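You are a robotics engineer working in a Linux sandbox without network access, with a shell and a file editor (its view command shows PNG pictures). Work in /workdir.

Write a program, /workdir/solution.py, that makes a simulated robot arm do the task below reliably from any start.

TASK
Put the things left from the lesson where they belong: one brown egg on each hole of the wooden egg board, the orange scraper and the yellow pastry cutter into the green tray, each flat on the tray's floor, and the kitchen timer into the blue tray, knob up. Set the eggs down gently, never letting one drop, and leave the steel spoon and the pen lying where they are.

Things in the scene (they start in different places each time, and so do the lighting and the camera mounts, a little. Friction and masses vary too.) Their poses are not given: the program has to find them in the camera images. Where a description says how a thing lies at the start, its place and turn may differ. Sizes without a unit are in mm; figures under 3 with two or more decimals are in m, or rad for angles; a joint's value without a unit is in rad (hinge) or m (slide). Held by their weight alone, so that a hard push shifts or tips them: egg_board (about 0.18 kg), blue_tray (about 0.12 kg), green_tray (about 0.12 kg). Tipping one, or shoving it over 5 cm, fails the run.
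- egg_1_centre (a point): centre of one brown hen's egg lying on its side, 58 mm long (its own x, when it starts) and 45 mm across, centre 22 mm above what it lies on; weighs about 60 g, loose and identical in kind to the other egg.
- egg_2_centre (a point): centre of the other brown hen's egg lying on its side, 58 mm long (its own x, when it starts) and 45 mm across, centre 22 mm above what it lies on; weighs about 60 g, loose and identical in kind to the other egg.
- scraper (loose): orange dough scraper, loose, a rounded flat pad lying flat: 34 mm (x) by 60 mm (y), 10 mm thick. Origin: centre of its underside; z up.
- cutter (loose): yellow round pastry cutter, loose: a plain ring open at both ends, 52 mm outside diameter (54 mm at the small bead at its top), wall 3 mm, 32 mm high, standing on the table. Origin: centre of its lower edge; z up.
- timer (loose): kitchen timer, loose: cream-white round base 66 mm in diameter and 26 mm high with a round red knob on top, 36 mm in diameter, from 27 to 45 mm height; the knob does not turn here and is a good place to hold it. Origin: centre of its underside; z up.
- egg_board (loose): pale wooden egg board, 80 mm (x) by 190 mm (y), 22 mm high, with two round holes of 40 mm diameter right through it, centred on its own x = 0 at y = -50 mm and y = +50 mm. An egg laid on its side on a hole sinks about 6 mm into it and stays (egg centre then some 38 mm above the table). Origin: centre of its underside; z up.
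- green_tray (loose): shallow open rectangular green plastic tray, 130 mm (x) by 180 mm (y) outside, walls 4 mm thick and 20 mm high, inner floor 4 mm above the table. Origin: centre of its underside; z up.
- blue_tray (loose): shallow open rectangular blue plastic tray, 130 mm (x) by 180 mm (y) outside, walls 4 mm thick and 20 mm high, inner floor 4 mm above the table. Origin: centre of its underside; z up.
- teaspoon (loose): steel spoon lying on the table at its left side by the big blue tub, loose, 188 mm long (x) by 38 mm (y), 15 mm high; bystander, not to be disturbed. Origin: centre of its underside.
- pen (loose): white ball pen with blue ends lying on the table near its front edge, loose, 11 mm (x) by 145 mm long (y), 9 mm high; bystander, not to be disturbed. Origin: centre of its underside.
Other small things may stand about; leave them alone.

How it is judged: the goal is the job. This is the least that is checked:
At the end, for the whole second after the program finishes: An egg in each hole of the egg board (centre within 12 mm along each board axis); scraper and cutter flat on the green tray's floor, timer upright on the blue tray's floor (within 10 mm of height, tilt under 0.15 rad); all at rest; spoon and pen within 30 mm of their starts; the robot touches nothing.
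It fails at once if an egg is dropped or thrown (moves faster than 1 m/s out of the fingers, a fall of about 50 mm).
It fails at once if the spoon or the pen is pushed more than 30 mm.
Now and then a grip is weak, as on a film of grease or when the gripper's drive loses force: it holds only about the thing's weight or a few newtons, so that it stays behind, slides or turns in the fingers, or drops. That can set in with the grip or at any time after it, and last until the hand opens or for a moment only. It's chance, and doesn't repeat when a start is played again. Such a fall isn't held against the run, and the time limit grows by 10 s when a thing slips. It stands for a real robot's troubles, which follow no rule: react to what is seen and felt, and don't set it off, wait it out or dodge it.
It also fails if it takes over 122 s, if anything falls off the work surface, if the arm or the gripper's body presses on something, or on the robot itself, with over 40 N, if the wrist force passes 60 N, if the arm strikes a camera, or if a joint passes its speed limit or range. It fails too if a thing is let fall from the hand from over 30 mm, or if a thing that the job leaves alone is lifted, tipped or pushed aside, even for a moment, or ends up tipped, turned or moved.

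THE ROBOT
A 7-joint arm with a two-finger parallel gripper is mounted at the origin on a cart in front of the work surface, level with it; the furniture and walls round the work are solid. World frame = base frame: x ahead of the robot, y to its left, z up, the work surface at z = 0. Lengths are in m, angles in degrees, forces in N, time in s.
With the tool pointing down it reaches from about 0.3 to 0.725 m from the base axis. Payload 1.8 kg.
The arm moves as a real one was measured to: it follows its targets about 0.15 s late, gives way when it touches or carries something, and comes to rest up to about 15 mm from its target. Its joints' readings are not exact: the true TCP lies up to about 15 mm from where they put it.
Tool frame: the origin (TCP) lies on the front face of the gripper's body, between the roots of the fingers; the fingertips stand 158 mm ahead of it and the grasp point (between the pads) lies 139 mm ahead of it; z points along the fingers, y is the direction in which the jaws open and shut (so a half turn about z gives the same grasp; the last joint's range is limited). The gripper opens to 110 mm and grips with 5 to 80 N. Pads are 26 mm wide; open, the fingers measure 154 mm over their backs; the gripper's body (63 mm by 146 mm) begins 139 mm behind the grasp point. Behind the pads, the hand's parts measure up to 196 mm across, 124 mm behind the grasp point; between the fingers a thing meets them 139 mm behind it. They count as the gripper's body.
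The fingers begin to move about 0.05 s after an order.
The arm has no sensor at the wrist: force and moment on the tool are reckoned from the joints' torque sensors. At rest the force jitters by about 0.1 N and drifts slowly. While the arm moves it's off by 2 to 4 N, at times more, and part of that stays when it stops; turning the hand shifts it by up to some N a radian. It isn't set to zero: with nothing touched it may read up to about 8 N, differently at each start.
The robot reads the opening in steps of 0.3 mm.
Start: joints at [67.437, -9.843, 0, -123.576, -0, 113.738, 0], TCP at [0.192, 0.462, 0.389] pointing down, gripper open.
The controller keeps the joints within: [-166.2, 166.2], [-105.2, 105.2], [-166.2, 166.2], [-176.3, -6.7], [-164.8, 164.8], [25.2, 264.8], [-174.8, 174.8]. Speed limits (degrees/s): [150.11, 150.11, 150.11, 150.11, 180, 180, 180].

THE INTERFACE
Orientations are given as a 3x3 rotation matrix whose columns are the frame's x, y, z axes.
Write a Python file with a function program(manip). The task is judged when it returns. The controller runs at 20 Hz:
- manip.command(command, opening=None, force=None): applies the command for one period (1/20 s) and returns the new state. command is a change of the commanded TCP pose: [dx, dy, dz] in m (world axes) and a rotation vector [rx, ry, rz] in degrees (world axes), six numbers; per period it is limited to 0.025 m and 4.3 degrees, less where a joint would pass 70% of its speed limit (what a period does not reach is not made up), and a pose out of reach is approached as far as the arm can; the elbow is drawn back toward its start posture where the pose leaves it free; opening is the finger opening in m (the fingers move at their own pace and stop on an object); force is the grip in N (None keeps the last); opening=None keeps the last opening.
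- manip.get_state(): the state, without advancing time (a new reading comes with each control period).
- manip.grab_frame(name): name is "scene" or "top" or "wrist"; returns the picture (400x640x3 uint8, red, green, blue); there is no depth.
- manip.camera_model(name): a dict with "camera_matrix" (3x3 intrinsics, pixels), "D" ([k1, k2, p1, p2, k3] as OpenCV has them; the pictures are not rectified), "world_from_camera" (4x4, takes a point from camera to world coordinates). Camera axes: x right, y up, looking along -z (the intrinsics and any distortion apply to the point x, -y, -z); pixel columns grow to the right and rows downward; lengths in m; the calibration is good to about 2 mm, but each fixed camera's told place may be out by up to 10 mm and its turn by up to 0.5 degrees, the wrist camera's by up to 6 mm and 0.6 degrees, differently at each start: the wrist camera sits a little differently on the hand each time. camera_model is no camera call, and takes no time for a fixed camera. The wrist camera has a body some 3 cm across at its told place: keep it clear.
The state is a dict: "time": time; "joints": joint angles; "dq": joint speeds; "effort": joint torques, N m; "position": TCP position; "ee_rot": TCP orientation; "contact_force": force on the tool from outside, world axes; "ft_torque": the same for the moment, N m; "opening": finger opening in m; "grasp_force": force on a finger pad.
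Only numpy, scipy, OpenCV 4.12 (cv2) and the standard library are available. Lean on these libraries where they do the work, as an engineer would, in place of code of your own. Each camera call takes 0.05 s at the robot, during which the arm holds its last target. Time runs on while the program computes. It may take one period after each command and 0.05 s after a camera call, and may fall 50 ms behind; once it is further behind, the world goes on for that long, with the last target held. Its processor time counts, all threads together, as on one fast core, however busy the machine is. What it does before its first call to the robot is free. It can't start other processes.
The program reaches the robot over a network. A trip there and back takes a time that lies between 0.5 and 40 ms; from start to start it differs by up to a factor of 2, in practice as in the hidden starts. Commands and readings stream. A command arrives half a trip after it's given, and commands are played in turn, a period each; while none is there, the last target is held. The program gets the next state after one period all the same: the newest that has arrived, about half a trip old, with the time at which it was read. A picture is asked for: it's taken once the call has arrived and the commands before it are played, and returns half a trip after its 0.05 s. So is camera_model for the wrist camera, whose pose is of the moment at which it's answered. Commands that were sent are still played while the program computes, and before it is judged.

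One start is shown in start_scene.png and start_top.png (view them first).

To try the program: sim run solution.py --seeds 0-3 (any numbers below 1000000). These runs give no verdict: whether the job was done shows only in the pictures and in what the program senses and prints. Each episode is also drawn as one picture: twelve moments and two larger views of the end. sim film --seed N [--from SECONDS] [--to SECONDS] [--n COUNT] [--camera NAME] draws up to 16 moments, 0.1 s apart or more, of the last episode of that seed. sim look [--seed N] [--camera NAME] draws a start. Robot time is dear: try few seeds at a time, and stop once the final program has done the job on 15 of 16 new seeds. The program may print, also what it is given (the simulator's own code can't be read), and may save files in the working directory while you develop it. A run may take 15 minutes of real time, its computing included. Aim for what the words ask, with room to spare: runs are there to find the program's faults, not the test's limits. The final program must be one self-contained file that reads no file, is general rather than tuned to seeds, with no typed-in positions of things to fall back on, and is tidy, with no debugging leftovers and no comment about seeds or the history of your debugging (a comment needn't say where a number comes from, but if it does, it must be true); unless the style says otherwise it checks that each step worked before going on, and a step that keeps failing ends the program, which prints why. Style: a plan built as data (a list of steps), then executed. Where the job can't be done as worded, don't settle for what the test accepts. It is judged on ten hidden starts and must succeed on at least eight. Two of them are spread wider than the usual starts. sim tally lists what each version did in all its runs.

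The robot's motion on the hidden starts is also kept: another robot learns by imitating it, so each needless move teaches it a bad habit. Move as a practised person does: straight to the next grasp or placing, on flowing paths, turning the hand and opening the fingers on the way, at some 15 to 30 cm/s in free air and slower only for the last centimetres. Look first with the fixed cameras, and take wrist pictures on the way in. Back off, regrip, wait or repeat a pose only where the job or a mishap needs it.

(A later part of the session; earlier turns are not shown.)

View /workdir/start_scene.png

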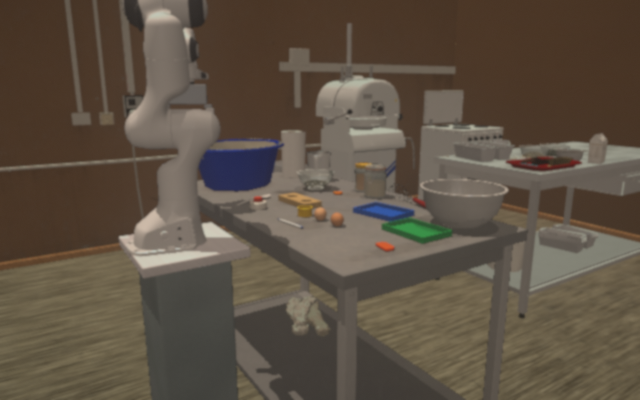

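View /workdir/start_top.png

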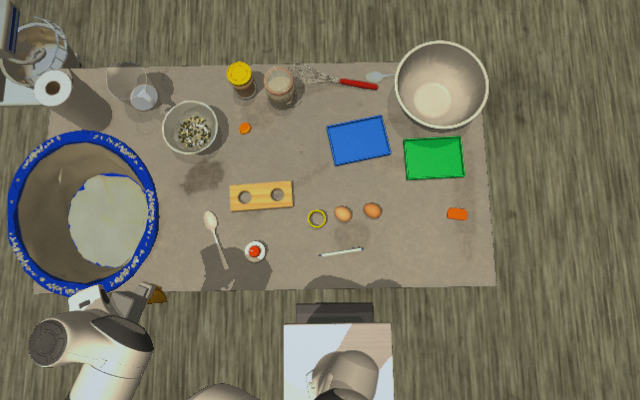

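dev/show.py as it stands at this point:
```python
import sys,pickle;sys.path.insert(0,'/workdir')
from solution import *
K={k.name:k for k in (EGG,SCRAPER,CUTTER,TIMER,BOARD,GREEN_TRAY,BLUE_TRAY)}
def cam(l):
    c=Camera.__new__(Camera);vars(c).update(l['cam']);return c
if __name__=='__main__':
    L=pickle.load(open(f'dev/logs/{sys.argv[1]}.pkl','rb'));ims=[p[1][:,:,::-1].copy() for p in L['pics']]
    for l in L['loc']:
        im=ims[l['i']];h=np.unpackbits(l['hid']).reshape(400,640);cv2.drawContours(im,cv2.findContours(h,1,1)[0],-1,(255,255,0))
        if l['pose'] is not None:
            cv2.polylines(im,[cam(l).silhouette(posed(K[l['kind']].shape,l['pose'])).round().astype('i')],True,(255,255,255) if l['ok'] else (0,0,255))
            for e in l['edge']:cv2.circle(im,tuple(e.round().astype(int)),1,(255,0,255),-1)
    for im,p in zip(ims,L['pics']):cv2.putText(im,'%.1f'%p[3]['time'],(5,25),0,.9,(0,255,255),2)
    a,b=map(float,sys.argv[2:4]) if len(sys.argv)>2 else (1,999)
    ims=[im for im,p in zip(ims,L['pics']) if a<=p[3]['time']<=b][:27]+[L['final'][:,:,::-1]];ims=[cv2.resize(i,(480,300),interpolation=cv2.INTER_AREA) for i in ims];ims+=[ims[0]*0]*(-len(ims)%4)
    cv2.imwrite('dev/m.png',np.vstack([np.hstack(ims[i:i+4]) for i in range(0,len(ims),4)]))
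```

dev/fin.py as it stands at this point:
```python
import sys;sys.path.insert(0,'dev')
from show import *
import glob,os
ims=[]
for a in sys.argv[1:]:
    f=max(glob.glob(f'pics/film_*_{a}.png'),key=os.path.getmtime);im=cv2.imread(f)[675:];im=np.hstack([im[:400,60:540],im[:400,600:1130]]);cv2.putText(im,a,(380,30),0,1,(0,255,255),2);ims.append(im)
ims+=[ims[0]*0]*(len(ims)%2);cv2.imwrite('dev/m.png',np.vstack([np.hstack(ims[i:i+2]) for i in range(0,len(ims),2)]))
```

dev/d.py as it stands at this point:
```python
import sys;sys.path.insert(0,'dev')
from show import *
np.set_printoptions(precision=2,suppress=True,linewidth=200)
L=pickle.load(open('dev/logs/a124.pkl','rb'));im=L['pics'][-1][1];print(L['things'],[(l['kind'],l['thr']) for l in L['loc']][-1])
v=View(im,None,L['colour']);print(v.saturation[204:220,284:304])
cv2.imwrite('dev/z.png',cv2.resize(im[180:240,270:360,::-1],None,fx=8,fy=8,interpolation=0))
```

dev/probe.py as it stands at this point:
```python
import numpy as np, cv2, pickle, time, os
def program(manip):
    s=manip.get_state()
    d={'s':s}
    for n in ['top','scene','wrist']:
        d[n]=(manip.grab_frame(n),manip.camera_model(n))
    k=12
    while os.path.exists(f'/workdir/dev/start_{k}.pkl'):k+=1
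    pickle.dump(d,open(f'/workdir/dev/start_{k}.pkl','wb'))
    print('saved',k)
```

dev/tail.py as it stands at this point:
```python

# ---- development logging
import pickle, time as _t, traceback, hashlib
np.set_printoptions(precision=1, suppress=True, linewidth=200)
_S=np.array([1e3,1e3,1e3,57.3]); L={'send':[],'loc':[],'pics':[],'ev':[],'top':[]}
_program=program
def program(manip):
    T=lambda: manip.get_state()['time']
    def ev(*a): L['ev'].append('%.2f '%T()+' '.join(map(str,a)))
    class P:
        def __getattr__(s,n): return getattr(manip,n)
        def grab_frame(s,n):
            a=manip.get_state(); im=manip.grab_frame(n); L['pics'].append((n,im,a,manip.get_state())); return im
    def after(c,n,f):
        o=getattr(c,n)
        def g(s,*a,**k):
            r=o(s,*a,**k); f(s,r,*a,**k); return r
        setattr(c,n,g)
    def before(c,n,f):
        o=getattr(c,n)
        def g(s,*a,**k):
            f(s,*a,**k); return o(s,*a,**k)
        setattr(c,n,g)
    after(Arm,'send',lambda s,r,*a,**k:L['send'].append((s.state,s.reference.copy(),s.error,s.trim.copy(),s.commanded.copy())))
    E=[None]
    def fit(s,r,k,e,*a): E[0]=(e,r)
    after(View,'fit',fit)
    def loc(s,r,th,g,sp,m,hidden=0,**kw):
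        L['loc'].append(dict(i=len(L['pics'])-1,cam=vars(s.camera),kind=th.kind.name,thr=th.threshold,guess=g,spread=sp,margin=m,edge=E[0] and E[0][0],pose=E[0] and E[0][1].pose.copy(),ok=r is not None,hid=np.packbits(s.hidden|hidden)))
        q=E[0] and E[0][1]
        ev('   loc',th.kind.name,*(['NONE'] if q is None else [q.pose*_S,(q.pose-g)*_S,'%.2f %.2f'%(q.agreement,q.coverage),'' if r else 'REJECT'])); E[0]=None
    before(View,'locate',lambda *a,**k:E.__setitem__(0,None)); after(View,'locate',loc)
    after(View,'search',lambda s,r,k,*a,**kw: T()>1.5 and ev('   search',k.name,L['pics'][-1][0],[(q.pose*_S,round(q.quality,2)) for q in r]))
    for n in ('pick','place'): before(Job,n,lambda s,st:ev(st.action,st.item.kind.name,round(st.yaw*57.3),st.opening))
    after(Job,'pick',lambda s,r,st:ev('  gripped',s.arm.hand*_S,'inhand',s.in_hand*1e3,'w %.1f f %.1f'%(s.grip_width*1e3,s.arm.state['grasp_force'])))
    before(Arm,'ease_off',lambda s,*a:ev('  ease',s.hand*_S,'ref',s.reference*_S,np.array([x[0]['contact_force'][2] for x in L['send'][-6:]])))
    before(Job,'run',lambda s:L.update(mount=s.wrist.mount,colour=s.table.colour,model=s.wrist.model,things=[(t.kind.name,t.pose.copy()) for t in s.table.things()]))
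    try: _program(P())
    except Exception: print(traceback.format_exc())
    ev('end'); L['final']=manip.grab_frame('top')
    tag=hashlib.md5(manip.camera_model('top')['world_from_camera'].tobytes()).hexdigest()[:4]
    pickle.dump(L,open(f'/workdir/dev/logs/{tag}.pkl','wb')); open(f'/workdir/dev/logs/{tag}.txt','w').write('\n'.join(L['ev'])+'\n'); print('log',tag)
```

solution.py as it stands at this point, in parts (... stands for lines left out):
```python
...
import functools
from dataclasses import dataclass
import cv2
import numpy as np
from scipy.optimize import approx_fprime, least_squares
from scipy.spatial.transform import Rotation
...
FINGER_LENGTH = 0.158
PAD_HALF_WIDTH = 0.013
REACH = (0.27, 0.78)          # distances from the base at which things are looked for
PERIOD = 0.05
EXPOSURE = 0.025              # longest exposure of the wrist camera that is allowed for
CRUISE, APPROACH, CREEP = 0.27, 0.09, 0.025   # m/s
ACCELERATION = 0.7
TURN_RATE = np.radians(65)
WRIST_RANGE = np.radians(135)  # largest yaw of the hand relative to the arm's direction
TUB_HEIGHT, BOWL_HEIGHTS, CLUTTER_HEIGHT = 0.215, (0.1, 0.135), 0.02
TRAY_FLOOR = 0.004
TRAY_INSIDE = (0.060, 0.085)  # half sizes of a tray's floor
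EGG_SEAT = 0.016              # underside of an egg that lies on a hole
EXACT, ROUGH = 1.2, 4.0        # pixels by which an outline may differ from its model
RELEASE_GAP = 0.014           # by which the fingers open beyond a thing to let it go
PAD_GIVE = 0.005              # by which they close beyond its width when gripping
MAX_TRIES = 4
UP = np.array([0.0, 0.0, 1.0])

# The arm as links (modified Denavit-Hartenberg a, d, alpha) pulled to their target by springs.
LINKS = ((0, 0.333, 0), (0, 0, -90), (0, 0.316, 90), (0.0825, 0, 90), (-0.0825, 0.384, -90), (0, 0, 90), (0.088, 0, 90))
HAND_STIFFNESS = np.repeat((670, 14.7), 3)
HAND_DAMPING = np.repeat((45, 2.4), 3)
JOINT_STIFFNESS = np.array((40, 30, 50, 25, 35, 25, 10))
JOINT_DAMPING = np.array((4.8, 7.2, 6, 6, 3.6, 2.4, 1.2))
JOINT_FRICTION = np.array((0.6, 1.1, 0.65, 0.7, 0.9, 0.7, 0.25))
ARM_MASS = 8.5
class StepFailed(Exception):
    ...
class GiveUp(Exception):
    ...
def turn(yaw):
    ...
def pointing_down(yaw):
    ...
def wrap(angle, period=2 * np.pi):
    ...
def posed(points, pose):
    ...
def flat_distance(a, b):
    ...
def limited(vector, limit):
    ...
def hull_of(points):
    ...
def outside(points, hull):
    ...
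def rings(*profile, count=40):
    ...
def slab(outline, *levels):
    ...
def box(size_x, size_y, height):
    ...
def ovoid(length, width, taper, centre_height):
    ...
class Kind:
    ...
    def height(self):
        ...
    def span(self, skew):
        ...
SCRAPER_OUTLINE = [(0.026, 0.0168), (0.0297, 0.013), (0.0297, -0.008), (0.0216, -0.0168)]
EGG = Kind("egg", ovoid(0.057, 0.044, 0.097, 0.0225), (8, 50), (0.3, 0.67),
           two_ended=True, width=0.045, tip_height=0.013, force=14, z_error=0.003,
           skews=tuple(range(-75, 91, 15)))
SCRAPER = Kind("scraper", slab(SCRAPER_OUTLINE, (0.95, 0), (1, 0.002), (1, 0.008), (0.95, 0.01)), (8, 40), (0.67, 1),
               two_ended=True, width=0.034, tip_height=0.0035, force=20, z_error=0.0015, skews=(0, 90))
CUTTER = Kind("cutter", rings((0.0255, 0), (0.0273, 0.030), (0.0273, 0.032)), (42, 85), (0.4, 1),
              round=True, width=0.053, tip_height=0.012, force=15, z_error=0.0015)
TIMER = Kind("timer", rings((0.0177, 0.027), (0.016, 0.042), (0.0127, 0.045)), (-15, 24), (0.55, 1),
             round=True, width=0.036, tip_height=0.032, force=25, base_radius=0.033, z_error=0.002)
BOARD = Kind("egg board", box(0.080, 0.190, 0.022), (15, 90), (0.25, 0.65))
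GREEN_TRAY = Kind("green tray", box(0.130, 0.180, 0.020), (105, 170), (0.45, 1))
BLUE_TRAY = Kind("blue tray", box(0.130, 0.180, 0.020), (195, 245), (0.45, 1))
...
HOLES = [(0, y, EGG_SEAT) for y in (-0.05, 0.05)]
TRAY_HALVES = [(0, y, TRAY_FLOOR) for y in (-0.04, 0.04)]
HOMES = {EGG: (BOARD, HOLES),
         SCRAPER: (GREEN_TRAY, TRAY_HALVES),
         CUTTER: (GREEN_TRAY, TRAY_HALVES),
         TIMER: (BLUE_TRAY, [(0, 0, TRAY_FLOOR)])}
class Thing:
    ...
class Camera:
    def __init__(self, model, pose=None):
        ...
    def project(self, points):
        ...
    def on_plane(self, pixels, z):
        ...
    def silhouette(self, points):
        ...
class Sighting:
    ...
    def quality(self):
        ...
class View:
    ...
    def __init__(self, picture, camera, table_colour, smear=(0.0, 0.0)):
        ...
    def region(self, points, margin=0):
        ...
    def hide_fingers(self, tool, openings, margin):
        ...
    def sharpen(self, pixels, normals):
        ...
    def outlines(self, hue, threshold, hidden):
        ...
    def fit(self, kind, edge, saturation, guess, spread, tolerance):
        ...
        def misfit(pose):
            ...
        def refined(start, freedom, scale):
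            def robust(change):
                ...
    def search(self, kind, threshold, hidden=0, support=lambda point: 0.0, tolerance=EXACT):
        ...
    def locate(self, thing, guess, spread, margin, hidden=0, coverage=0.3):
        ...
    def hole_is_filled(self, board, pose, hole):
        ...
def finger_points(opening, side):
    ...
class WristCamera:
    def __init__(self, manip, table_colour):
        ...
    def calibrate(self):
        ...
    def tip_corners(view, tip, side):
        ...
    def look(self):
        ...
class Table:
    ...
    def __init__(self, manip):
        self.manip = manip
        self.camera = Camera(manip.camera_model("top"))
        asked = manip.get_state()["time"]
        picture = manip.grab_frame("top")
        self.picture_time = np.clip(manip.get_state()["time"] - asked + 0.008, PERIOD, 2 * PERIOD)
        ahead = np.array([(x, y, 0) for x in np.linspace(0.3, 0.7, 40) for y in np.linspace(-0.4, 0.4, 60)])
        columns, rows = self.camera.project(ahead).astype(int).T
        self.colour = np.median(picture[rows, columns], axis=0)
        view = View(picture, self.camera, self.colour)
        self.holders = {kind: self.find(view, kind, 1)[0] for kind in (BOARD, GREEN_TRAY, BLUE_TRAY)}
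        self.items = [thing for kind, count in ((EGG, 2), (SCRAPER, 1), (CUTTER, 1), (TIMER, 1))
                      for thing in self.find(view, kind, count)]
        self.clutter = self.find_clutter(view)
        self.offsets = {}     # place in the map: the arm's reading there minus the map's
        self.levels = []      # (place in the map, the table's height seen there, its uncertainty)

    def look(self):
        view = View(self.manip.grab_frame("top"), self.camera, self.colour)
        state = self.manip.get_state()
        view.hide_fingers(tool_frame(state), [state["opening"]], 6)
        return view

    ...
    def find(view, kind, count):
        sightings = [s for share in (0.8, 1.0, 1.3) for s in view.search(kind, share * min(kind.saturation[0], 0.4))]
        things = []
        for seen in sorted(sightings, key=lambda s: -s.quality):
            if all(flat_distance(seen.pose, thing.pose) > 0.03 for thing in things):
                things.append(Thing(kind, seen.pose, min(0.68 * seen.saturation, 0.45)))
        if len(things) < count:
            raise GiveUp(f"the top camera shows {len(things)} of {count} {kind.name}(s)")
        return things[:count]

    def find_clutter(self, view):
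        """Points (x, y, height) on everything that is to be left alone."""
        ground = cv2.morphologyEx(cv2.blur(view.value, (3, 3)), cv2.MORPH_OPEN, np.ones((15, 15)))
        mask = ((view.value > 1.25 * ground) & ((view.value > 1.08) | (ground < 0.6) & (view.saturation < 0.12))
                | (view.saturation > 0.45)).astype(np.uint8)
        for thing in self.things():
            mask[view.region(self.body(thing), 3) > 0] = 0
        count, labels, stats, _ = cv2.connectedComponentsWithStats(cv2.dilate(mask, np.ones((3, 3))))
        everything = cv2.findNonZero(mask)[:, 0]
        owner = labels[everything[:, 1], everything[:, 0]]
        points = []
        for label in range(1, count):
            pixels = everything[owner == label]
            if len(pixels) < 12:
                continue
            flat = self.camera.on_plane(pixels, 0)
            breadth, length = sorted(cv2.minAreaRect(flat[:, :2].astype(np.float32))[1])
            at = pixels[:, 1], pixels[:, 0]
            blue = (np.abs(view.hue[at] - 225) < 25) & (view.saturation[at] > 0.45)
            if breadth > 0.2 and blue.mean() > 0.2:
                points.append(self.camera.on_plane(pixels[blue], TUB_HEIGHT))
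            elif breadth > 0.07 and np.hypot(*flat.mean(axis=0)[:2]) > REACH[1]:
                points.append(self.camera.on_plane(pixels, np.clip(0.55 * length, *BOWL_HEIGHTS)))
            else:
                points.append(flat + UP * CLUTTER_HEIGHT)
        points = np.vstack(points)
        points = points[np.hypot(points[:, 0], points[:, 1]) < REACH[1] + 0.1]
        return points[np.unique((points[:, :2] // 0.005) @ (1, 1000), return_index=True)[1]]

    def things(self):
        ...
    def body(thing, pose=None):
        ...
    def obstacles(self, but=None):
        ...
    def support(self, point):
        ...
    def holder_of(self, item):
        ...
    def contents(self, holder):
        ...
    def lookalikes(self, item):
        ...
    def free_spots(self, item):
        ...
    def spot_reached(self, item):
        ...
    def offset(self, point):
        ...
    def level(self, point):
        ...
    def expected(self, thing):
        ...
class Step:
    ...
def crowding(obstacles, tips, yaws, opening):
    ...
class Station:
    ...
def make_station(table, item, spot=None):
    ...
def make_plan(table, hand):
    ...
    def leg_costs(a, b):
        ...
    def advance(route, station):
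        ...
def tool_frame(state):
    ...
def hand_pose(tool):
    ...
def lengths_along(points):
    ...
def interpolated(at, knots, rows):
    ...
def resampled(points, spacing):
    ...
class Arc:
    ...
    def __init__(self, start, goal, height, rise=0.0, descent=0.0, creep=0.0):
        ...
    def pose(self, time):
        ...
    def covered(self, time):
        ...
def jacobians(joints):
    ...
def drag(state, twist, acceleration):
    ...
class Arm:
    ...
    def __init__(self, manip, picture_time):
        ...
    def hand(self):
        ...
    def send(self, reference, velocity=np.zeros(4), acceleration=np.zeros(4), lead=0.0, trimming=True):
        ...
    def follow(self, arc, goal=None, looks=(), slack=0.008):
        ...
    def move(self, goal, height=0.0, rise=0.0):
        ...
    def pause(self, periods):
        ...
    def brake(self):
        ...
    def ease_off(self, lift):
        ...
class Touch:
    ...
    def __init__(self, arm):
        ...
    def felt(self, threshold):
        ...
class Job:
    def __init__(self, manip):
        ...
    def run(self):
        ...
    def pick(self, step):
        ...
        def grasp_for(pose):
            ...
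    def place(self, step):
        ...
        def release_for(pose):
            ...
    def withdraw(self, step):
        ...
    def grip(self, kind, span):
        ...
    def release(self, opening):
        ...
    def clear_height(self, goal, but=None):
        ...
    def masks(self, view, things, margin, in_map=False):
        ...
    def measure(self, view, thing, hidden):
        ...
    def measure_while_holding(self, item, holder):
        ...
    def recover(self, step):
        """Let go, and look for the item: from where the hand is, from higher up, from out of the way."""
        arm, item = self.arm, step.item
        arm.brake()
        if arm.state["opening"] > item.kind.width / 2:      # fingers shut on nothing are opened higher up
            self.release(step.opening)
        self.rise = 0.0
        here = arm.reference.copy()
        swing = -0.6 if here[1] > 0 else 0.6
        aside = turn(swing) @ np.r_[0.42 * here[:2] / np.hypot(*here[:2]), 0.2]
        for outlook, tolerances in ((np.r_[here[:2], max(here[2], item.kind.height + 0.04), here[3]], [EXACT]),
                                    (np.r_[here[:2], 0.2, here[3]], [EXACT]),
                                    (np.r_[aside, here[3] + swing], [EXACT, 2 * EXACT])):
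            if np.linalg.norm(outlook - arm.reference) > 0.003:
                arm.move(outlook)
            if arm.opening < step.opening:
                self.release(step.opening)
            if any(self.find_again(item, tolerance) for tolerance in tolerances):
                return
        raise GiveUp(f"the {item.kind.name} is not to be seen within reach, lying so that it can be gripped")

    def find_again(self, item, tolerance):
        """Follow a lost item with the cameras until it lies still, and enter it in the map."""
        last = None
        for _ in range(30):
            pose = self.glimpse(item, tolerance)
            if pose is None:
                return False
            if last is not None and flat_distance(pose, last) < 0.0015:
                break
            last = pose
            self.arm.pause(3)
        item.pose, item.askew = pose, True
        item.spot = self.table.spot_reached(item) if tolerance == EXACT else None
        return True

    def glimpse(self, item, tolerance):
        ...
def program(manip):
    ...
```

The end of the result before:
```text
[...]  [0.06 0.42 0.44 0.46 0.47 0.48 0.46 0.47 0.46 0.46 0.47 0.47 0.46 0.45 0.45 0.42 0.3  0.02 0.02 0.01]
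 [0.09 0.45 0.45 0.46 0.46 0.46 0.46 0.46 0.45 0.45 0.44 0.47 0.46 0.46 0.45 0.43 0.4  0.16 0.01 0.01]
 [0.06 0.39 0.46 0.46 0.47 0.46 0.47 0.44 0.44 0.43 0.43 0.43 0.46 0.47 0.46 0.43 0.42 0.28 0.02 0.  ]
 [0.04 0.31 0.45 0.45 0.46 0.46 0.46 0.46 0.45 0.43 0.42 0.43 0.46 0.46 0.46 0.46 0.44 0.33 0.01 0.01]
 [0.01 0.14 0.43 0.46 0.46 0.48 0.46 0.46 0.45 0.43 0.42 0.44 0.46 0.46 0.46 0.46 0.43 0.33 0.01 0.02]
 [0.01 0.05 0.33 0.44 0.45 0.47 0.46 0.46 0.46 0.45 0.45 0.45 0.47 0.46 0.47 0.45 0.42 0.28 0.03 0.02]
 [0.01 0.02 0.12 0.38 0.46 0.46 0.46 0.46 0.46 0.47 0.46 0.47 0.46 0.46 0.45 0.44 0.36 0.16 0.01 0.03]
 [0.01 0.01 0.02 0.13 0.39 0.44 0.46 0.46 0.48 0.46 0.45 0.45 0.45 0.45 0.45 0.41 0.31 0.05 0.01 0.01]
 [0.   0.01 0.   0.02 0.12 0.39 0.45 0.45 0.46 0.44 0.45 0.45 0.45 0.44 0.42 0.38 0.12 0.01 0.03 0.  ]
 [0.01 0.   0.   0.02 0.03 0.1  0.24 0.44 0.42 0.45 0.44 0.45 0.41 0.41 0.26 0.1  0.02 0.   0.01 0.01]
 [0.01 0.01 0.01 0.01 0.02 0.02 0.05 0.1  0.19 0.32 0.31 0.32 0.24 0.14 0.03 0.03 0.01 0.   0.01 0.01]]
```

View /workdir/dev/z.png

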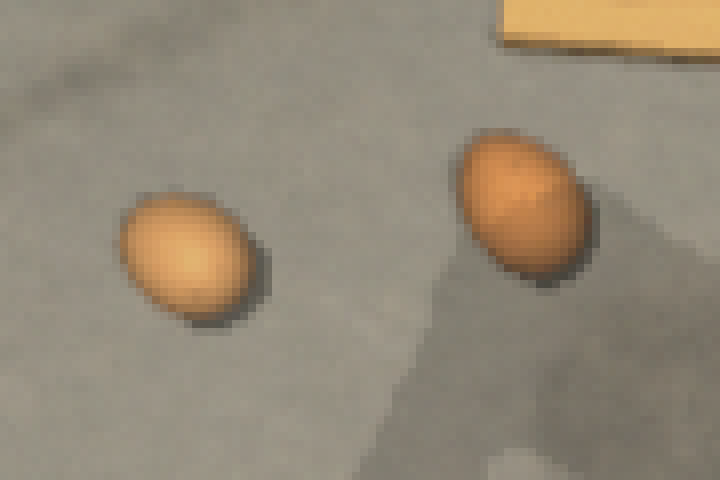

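```bash
cd /workdir; sed -i "s/L.update(mount/L.update(topcam=vars(s.table.camera),mount/" dev/tail.py; cat > dev/d.py <<'E'
import sys;sys.path.insert(0,'dev')
from show import *
np.set_printoptions(precision=1,suppress=True,linewidth=200)
of=View.fit
def g(s,k,e,*a):
    r=of(s,k,e,*a);print(' ',k.name,len(e),r.pose*[1e3,1e3,1e3,57],(r.pose-a[1])*[1e3,1e3,1e3,57],'%.2f %.2f'%(r.agreement,r.coverage));return r
View.fit=g
L=pickle.load(open('dev/logs/a124.pkl','rb'))
for k in range(4):
    v=View(L['pics'][-1][1],Camera(pickle.load(open(f'dev/start_{k}.pkl','rb'))['top'][1]),L['colour']);print(len(v.search(EGG,.304)))
for n,im,a,b in L['pics'][-6::2]:
    v=View(im,Camera(L['model'],tool_frame(b)@L['mount']),L['colour']);v.hide_fingers(tool_frame(b),[b['opening']],3);print(n,len(v.search(EGG,.304)))
E
python3 dev/d.py
```

```text
  egg 42 [476.1 132.7  -0.1 238.1] [  0.4   1.7  -0.1 178.1] 0.71 0.78
  egg 45 [495.8   7.   -0.1  35.9] [-0.2  0.2 -0.1 -2. ] 1.00 1.00
2
  egg 42 [463.2 123.   -0.1 229.3] [ -0.4  -0.1  -0.1 170.9] 0.90 0.94
  egg 45 [480.1  -3.9  -0.1  33.7] [-0.2  0.2 -0.1 -2.5] 1.00 1.00
2
  egg 42 [439.4 121.5  -0.1 239.1] [  0.6   2.5  -0.1 179.7] 0.69 0.67
  egg 45 [456.4  -4.2  -0.1  34.9] [-0.2  0.2 -0.1 -2.4] 1.00 1.00
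1
  egg 42 [455.2 117.5  -0.1 238.3] [ -0.6   0.2  -0.1 178.7] 0.93 0.94
  egg 45 [474.5  -8.6  -0.1  35.1] [-0.2  0.2 -0.1 -2.4] 1.00 1.00
2
  egg 97 [495.1   4.1   1.3  37. ] [2.  1.  1.3 6.7] 1.00 1.00
wrist 1
  egg 141 [495.9   1.8   0.7  36.1] [1.  1.1 0.7 2.9] 1.00 1.00
  egg 90 [483.1 126.9  -2.6 -28.8] [ 2.  -4.5 -2.6 17.3] 0.44 0.33
wrist 1
  egg 82 [495.1  -4.2   1.   38. ] [ -0.2  -1.2   1.  -11.7] 1.00 1.00
wrist 1
```

```bash
cd /workdir; python3 - <<'E'
exec(open('/workdir/dev/ed.py').read())
rep("EXACT, ROUGH = 1.2, 4.0        #","EXACT, LOOSE, ROUGH = 1.2, 2.5, 4.0    #")
between("        for outlook, tolerances","            if np.linalg.norm(outlook",'''        outlooks = [np.r_[here[:2], max(here[2], item.kind.height + 0.04), here[3]],
                    np.r_[here[:2], 0.2, here[3]], np.r_[aside, here[3] + swing]]
        for outlook in outlooks:
''')
rep("""            if any(self.find_again(item, tolerance) for tolerance in tolerances):
                return
""","""            if self.find_again(item, LOOSE if item.kind is EGG else EXACT):
                item.spot = self.table.spot_reached(item)
                return
""")
rep("""        raise GiveUp(f"the {item.kind.name} is not to be seen within reach, lying so that it can be gripped")""","""        if not self.find_again(item, LOOSE):
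            raise GiveUp(f"the {item.kind.name} is not to be seen within reach, lying so that it can be gripped")""")
rep("""
        item.spot = self.table.spot_reached(item) if tolerance == EXACT else None""","")
between("        sightings = [s for share","    def find_clutter",'''        things = []
        for tolerance in (EXACT, LOOSE):
            sightings = [seen for share in (0.8, 1.0, 1.3)
                         for seen in view.search(kind, share * min(kind.saturation[0], 0.4), tolerance=tolerance)]
            for seen in sorted(sightings, key=lambda s: -s.quality):
                if all(flat_distance(seen.pose, thing.pose) > 0.03 for thing in things):
                    things.append(Thing(kind, seen.pose * [1, 1, 0, 1], min(0.68 * seen.saturation, 0.45)))
                    view.hidden |= view.region(Table.body(things[-1]))
                    if len(things) == count:
                        return things
        raise GiveUp(f"the top camera shows {len(things)} of {count} {kind.name}(s)")

''')
rep("""        view = View(picture, self.camera, self.colour)
""","""        view = self.view_of(picture)
""")
rep("""        view = View(self.manip.grab_frame("top"), self.camera, self.colour)
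""","""        return self.view_of(self.manip.grab_frame("top"))

    def view_of(self, picture):
        view = View(picture, self.camera, self.colour)
""")
save()
E
export OPENBLAS_NUM_THREADS=1; python3 dev/off.py | grep -E "\(|the|^\[";cat solution.py dev/drop.py dev/tail.py > dev/dropped.py; sim run dev/dropped.py --seeds 40,42,44,45; python3 dev/fin.py 40 42 44 45
```

View /workdir/dev/m.png

```text
2 0.34 0.07 [2.7 5.1 1.3] t7 t-22 e-25(1.7) e-22 e-27 e-15 c-15 c0 s1 s0
12 0.34 0.09 [-1.6  1.8  4.3] e123 e38 e32 e0 c-30 c-30 s-40(0.4) s-38 t-38 t-38
23 0.29 0.08 [ 1.6 -0.1 -1.7] e92 e82 e81(0.3) e38 t15 t15 c15 c7 s7 s7
24 0.31 0.08 [-5.   5.8 -1.2] s74(0.7) s53 c0 c0 e-30 e-38 e-55 e-22 t-22 t-22
25 0.32 0.09 [5.1 2.6 1.9] e75(2.0) e60 t60 t60 s59 s15 e-10 e-7 c-7 c0
28 0.32 0.09 [-3.6  3.2 -1.6] t38 t0 s-9 s-30 c-38 c-45 e-78 e7 e12 e30(0.7)
29 0.43 0.15 [3.2 0.5 3.3] e16 e7(0.7) t7 t7 s8 s-68 e-89 e-30 c-30 c-30
30 0.36 0.09 [ 2.6  1.3 -2.3] e40 e30 t30 t22 c22 c-38 s-59 s-60 e-117(2.2) e-75
[0.7 1.1 1.3] [2.6 2.6 2.5]
seed 40: ran (38.38 s, 0.51 s of it while the program computed)
  peaks (forces smoothed over 0.04 s; joint_speed as a share of its limit): {'wrist_N': 6.88, 'joint_speed': 0.51}
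  printed:
    place scraper: it slipped out of the fingers
    place egg: it slipped out of the fingers
    place egg: it slipped out of the fingers
    place cutter: it slipped out of the fingers
    done: everything is in its place
    log a124
seed 42: ran (47.53 s, 0.62 s of it while the program computed)
  peaks (forces smoothed over 0.04 s; joint_speed as a share of its limit): {'wrist_N': 7.81, 'joint_speed': 0.48}
  printed:
    place egg: it slipped out of the fingers
    place egg: it slipped out of the fingers
    place cutter: it slipped out of the fingers
    place scraper: it slipped out of the fingers
    place timer: it slipped out of the fingers
    done: everything is in its place
    log c7b8
seed 44: ran (25.25 s, 0.57 s of it while the program computed)
  peaks (forces smoothed over 0.04 s; joint_speed as a share of its limit): {'wrist_N': 8.49, 'joint_speed': 0.43}
  printed:
    place egg: it slipped out of the fingers
    place egg: it slipped out of the fingers
    stopped: the egg is not to be seen within reach, lying so that it can be gripped
    log 23a7
seed 45: ran (41.01 s, 0.61 s of it while the program computed)
  peaks (forces smoothed over 0.04 s; joint_speed as a share of its limit): {'wrist_N': 8.89, 'joint_speed': 0.48}
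  printed:
    place egg: it slipped out of the fingers
    place egg: it slipped out of the fingers
    place scraper: it slipped out of the fingers
    done: everything is in its place
    log 9709
seed 40 drawn, picture: /workdir/pics/film_53_40.png
seed 42 drawn, picture: /workdir/pics/film_53_42.png
seed 44 drawn, picture: /workdir/pics/film_53_44.png
seed 45 drawn, picture: /workdir/pics/film_53_45.png
4 run
```

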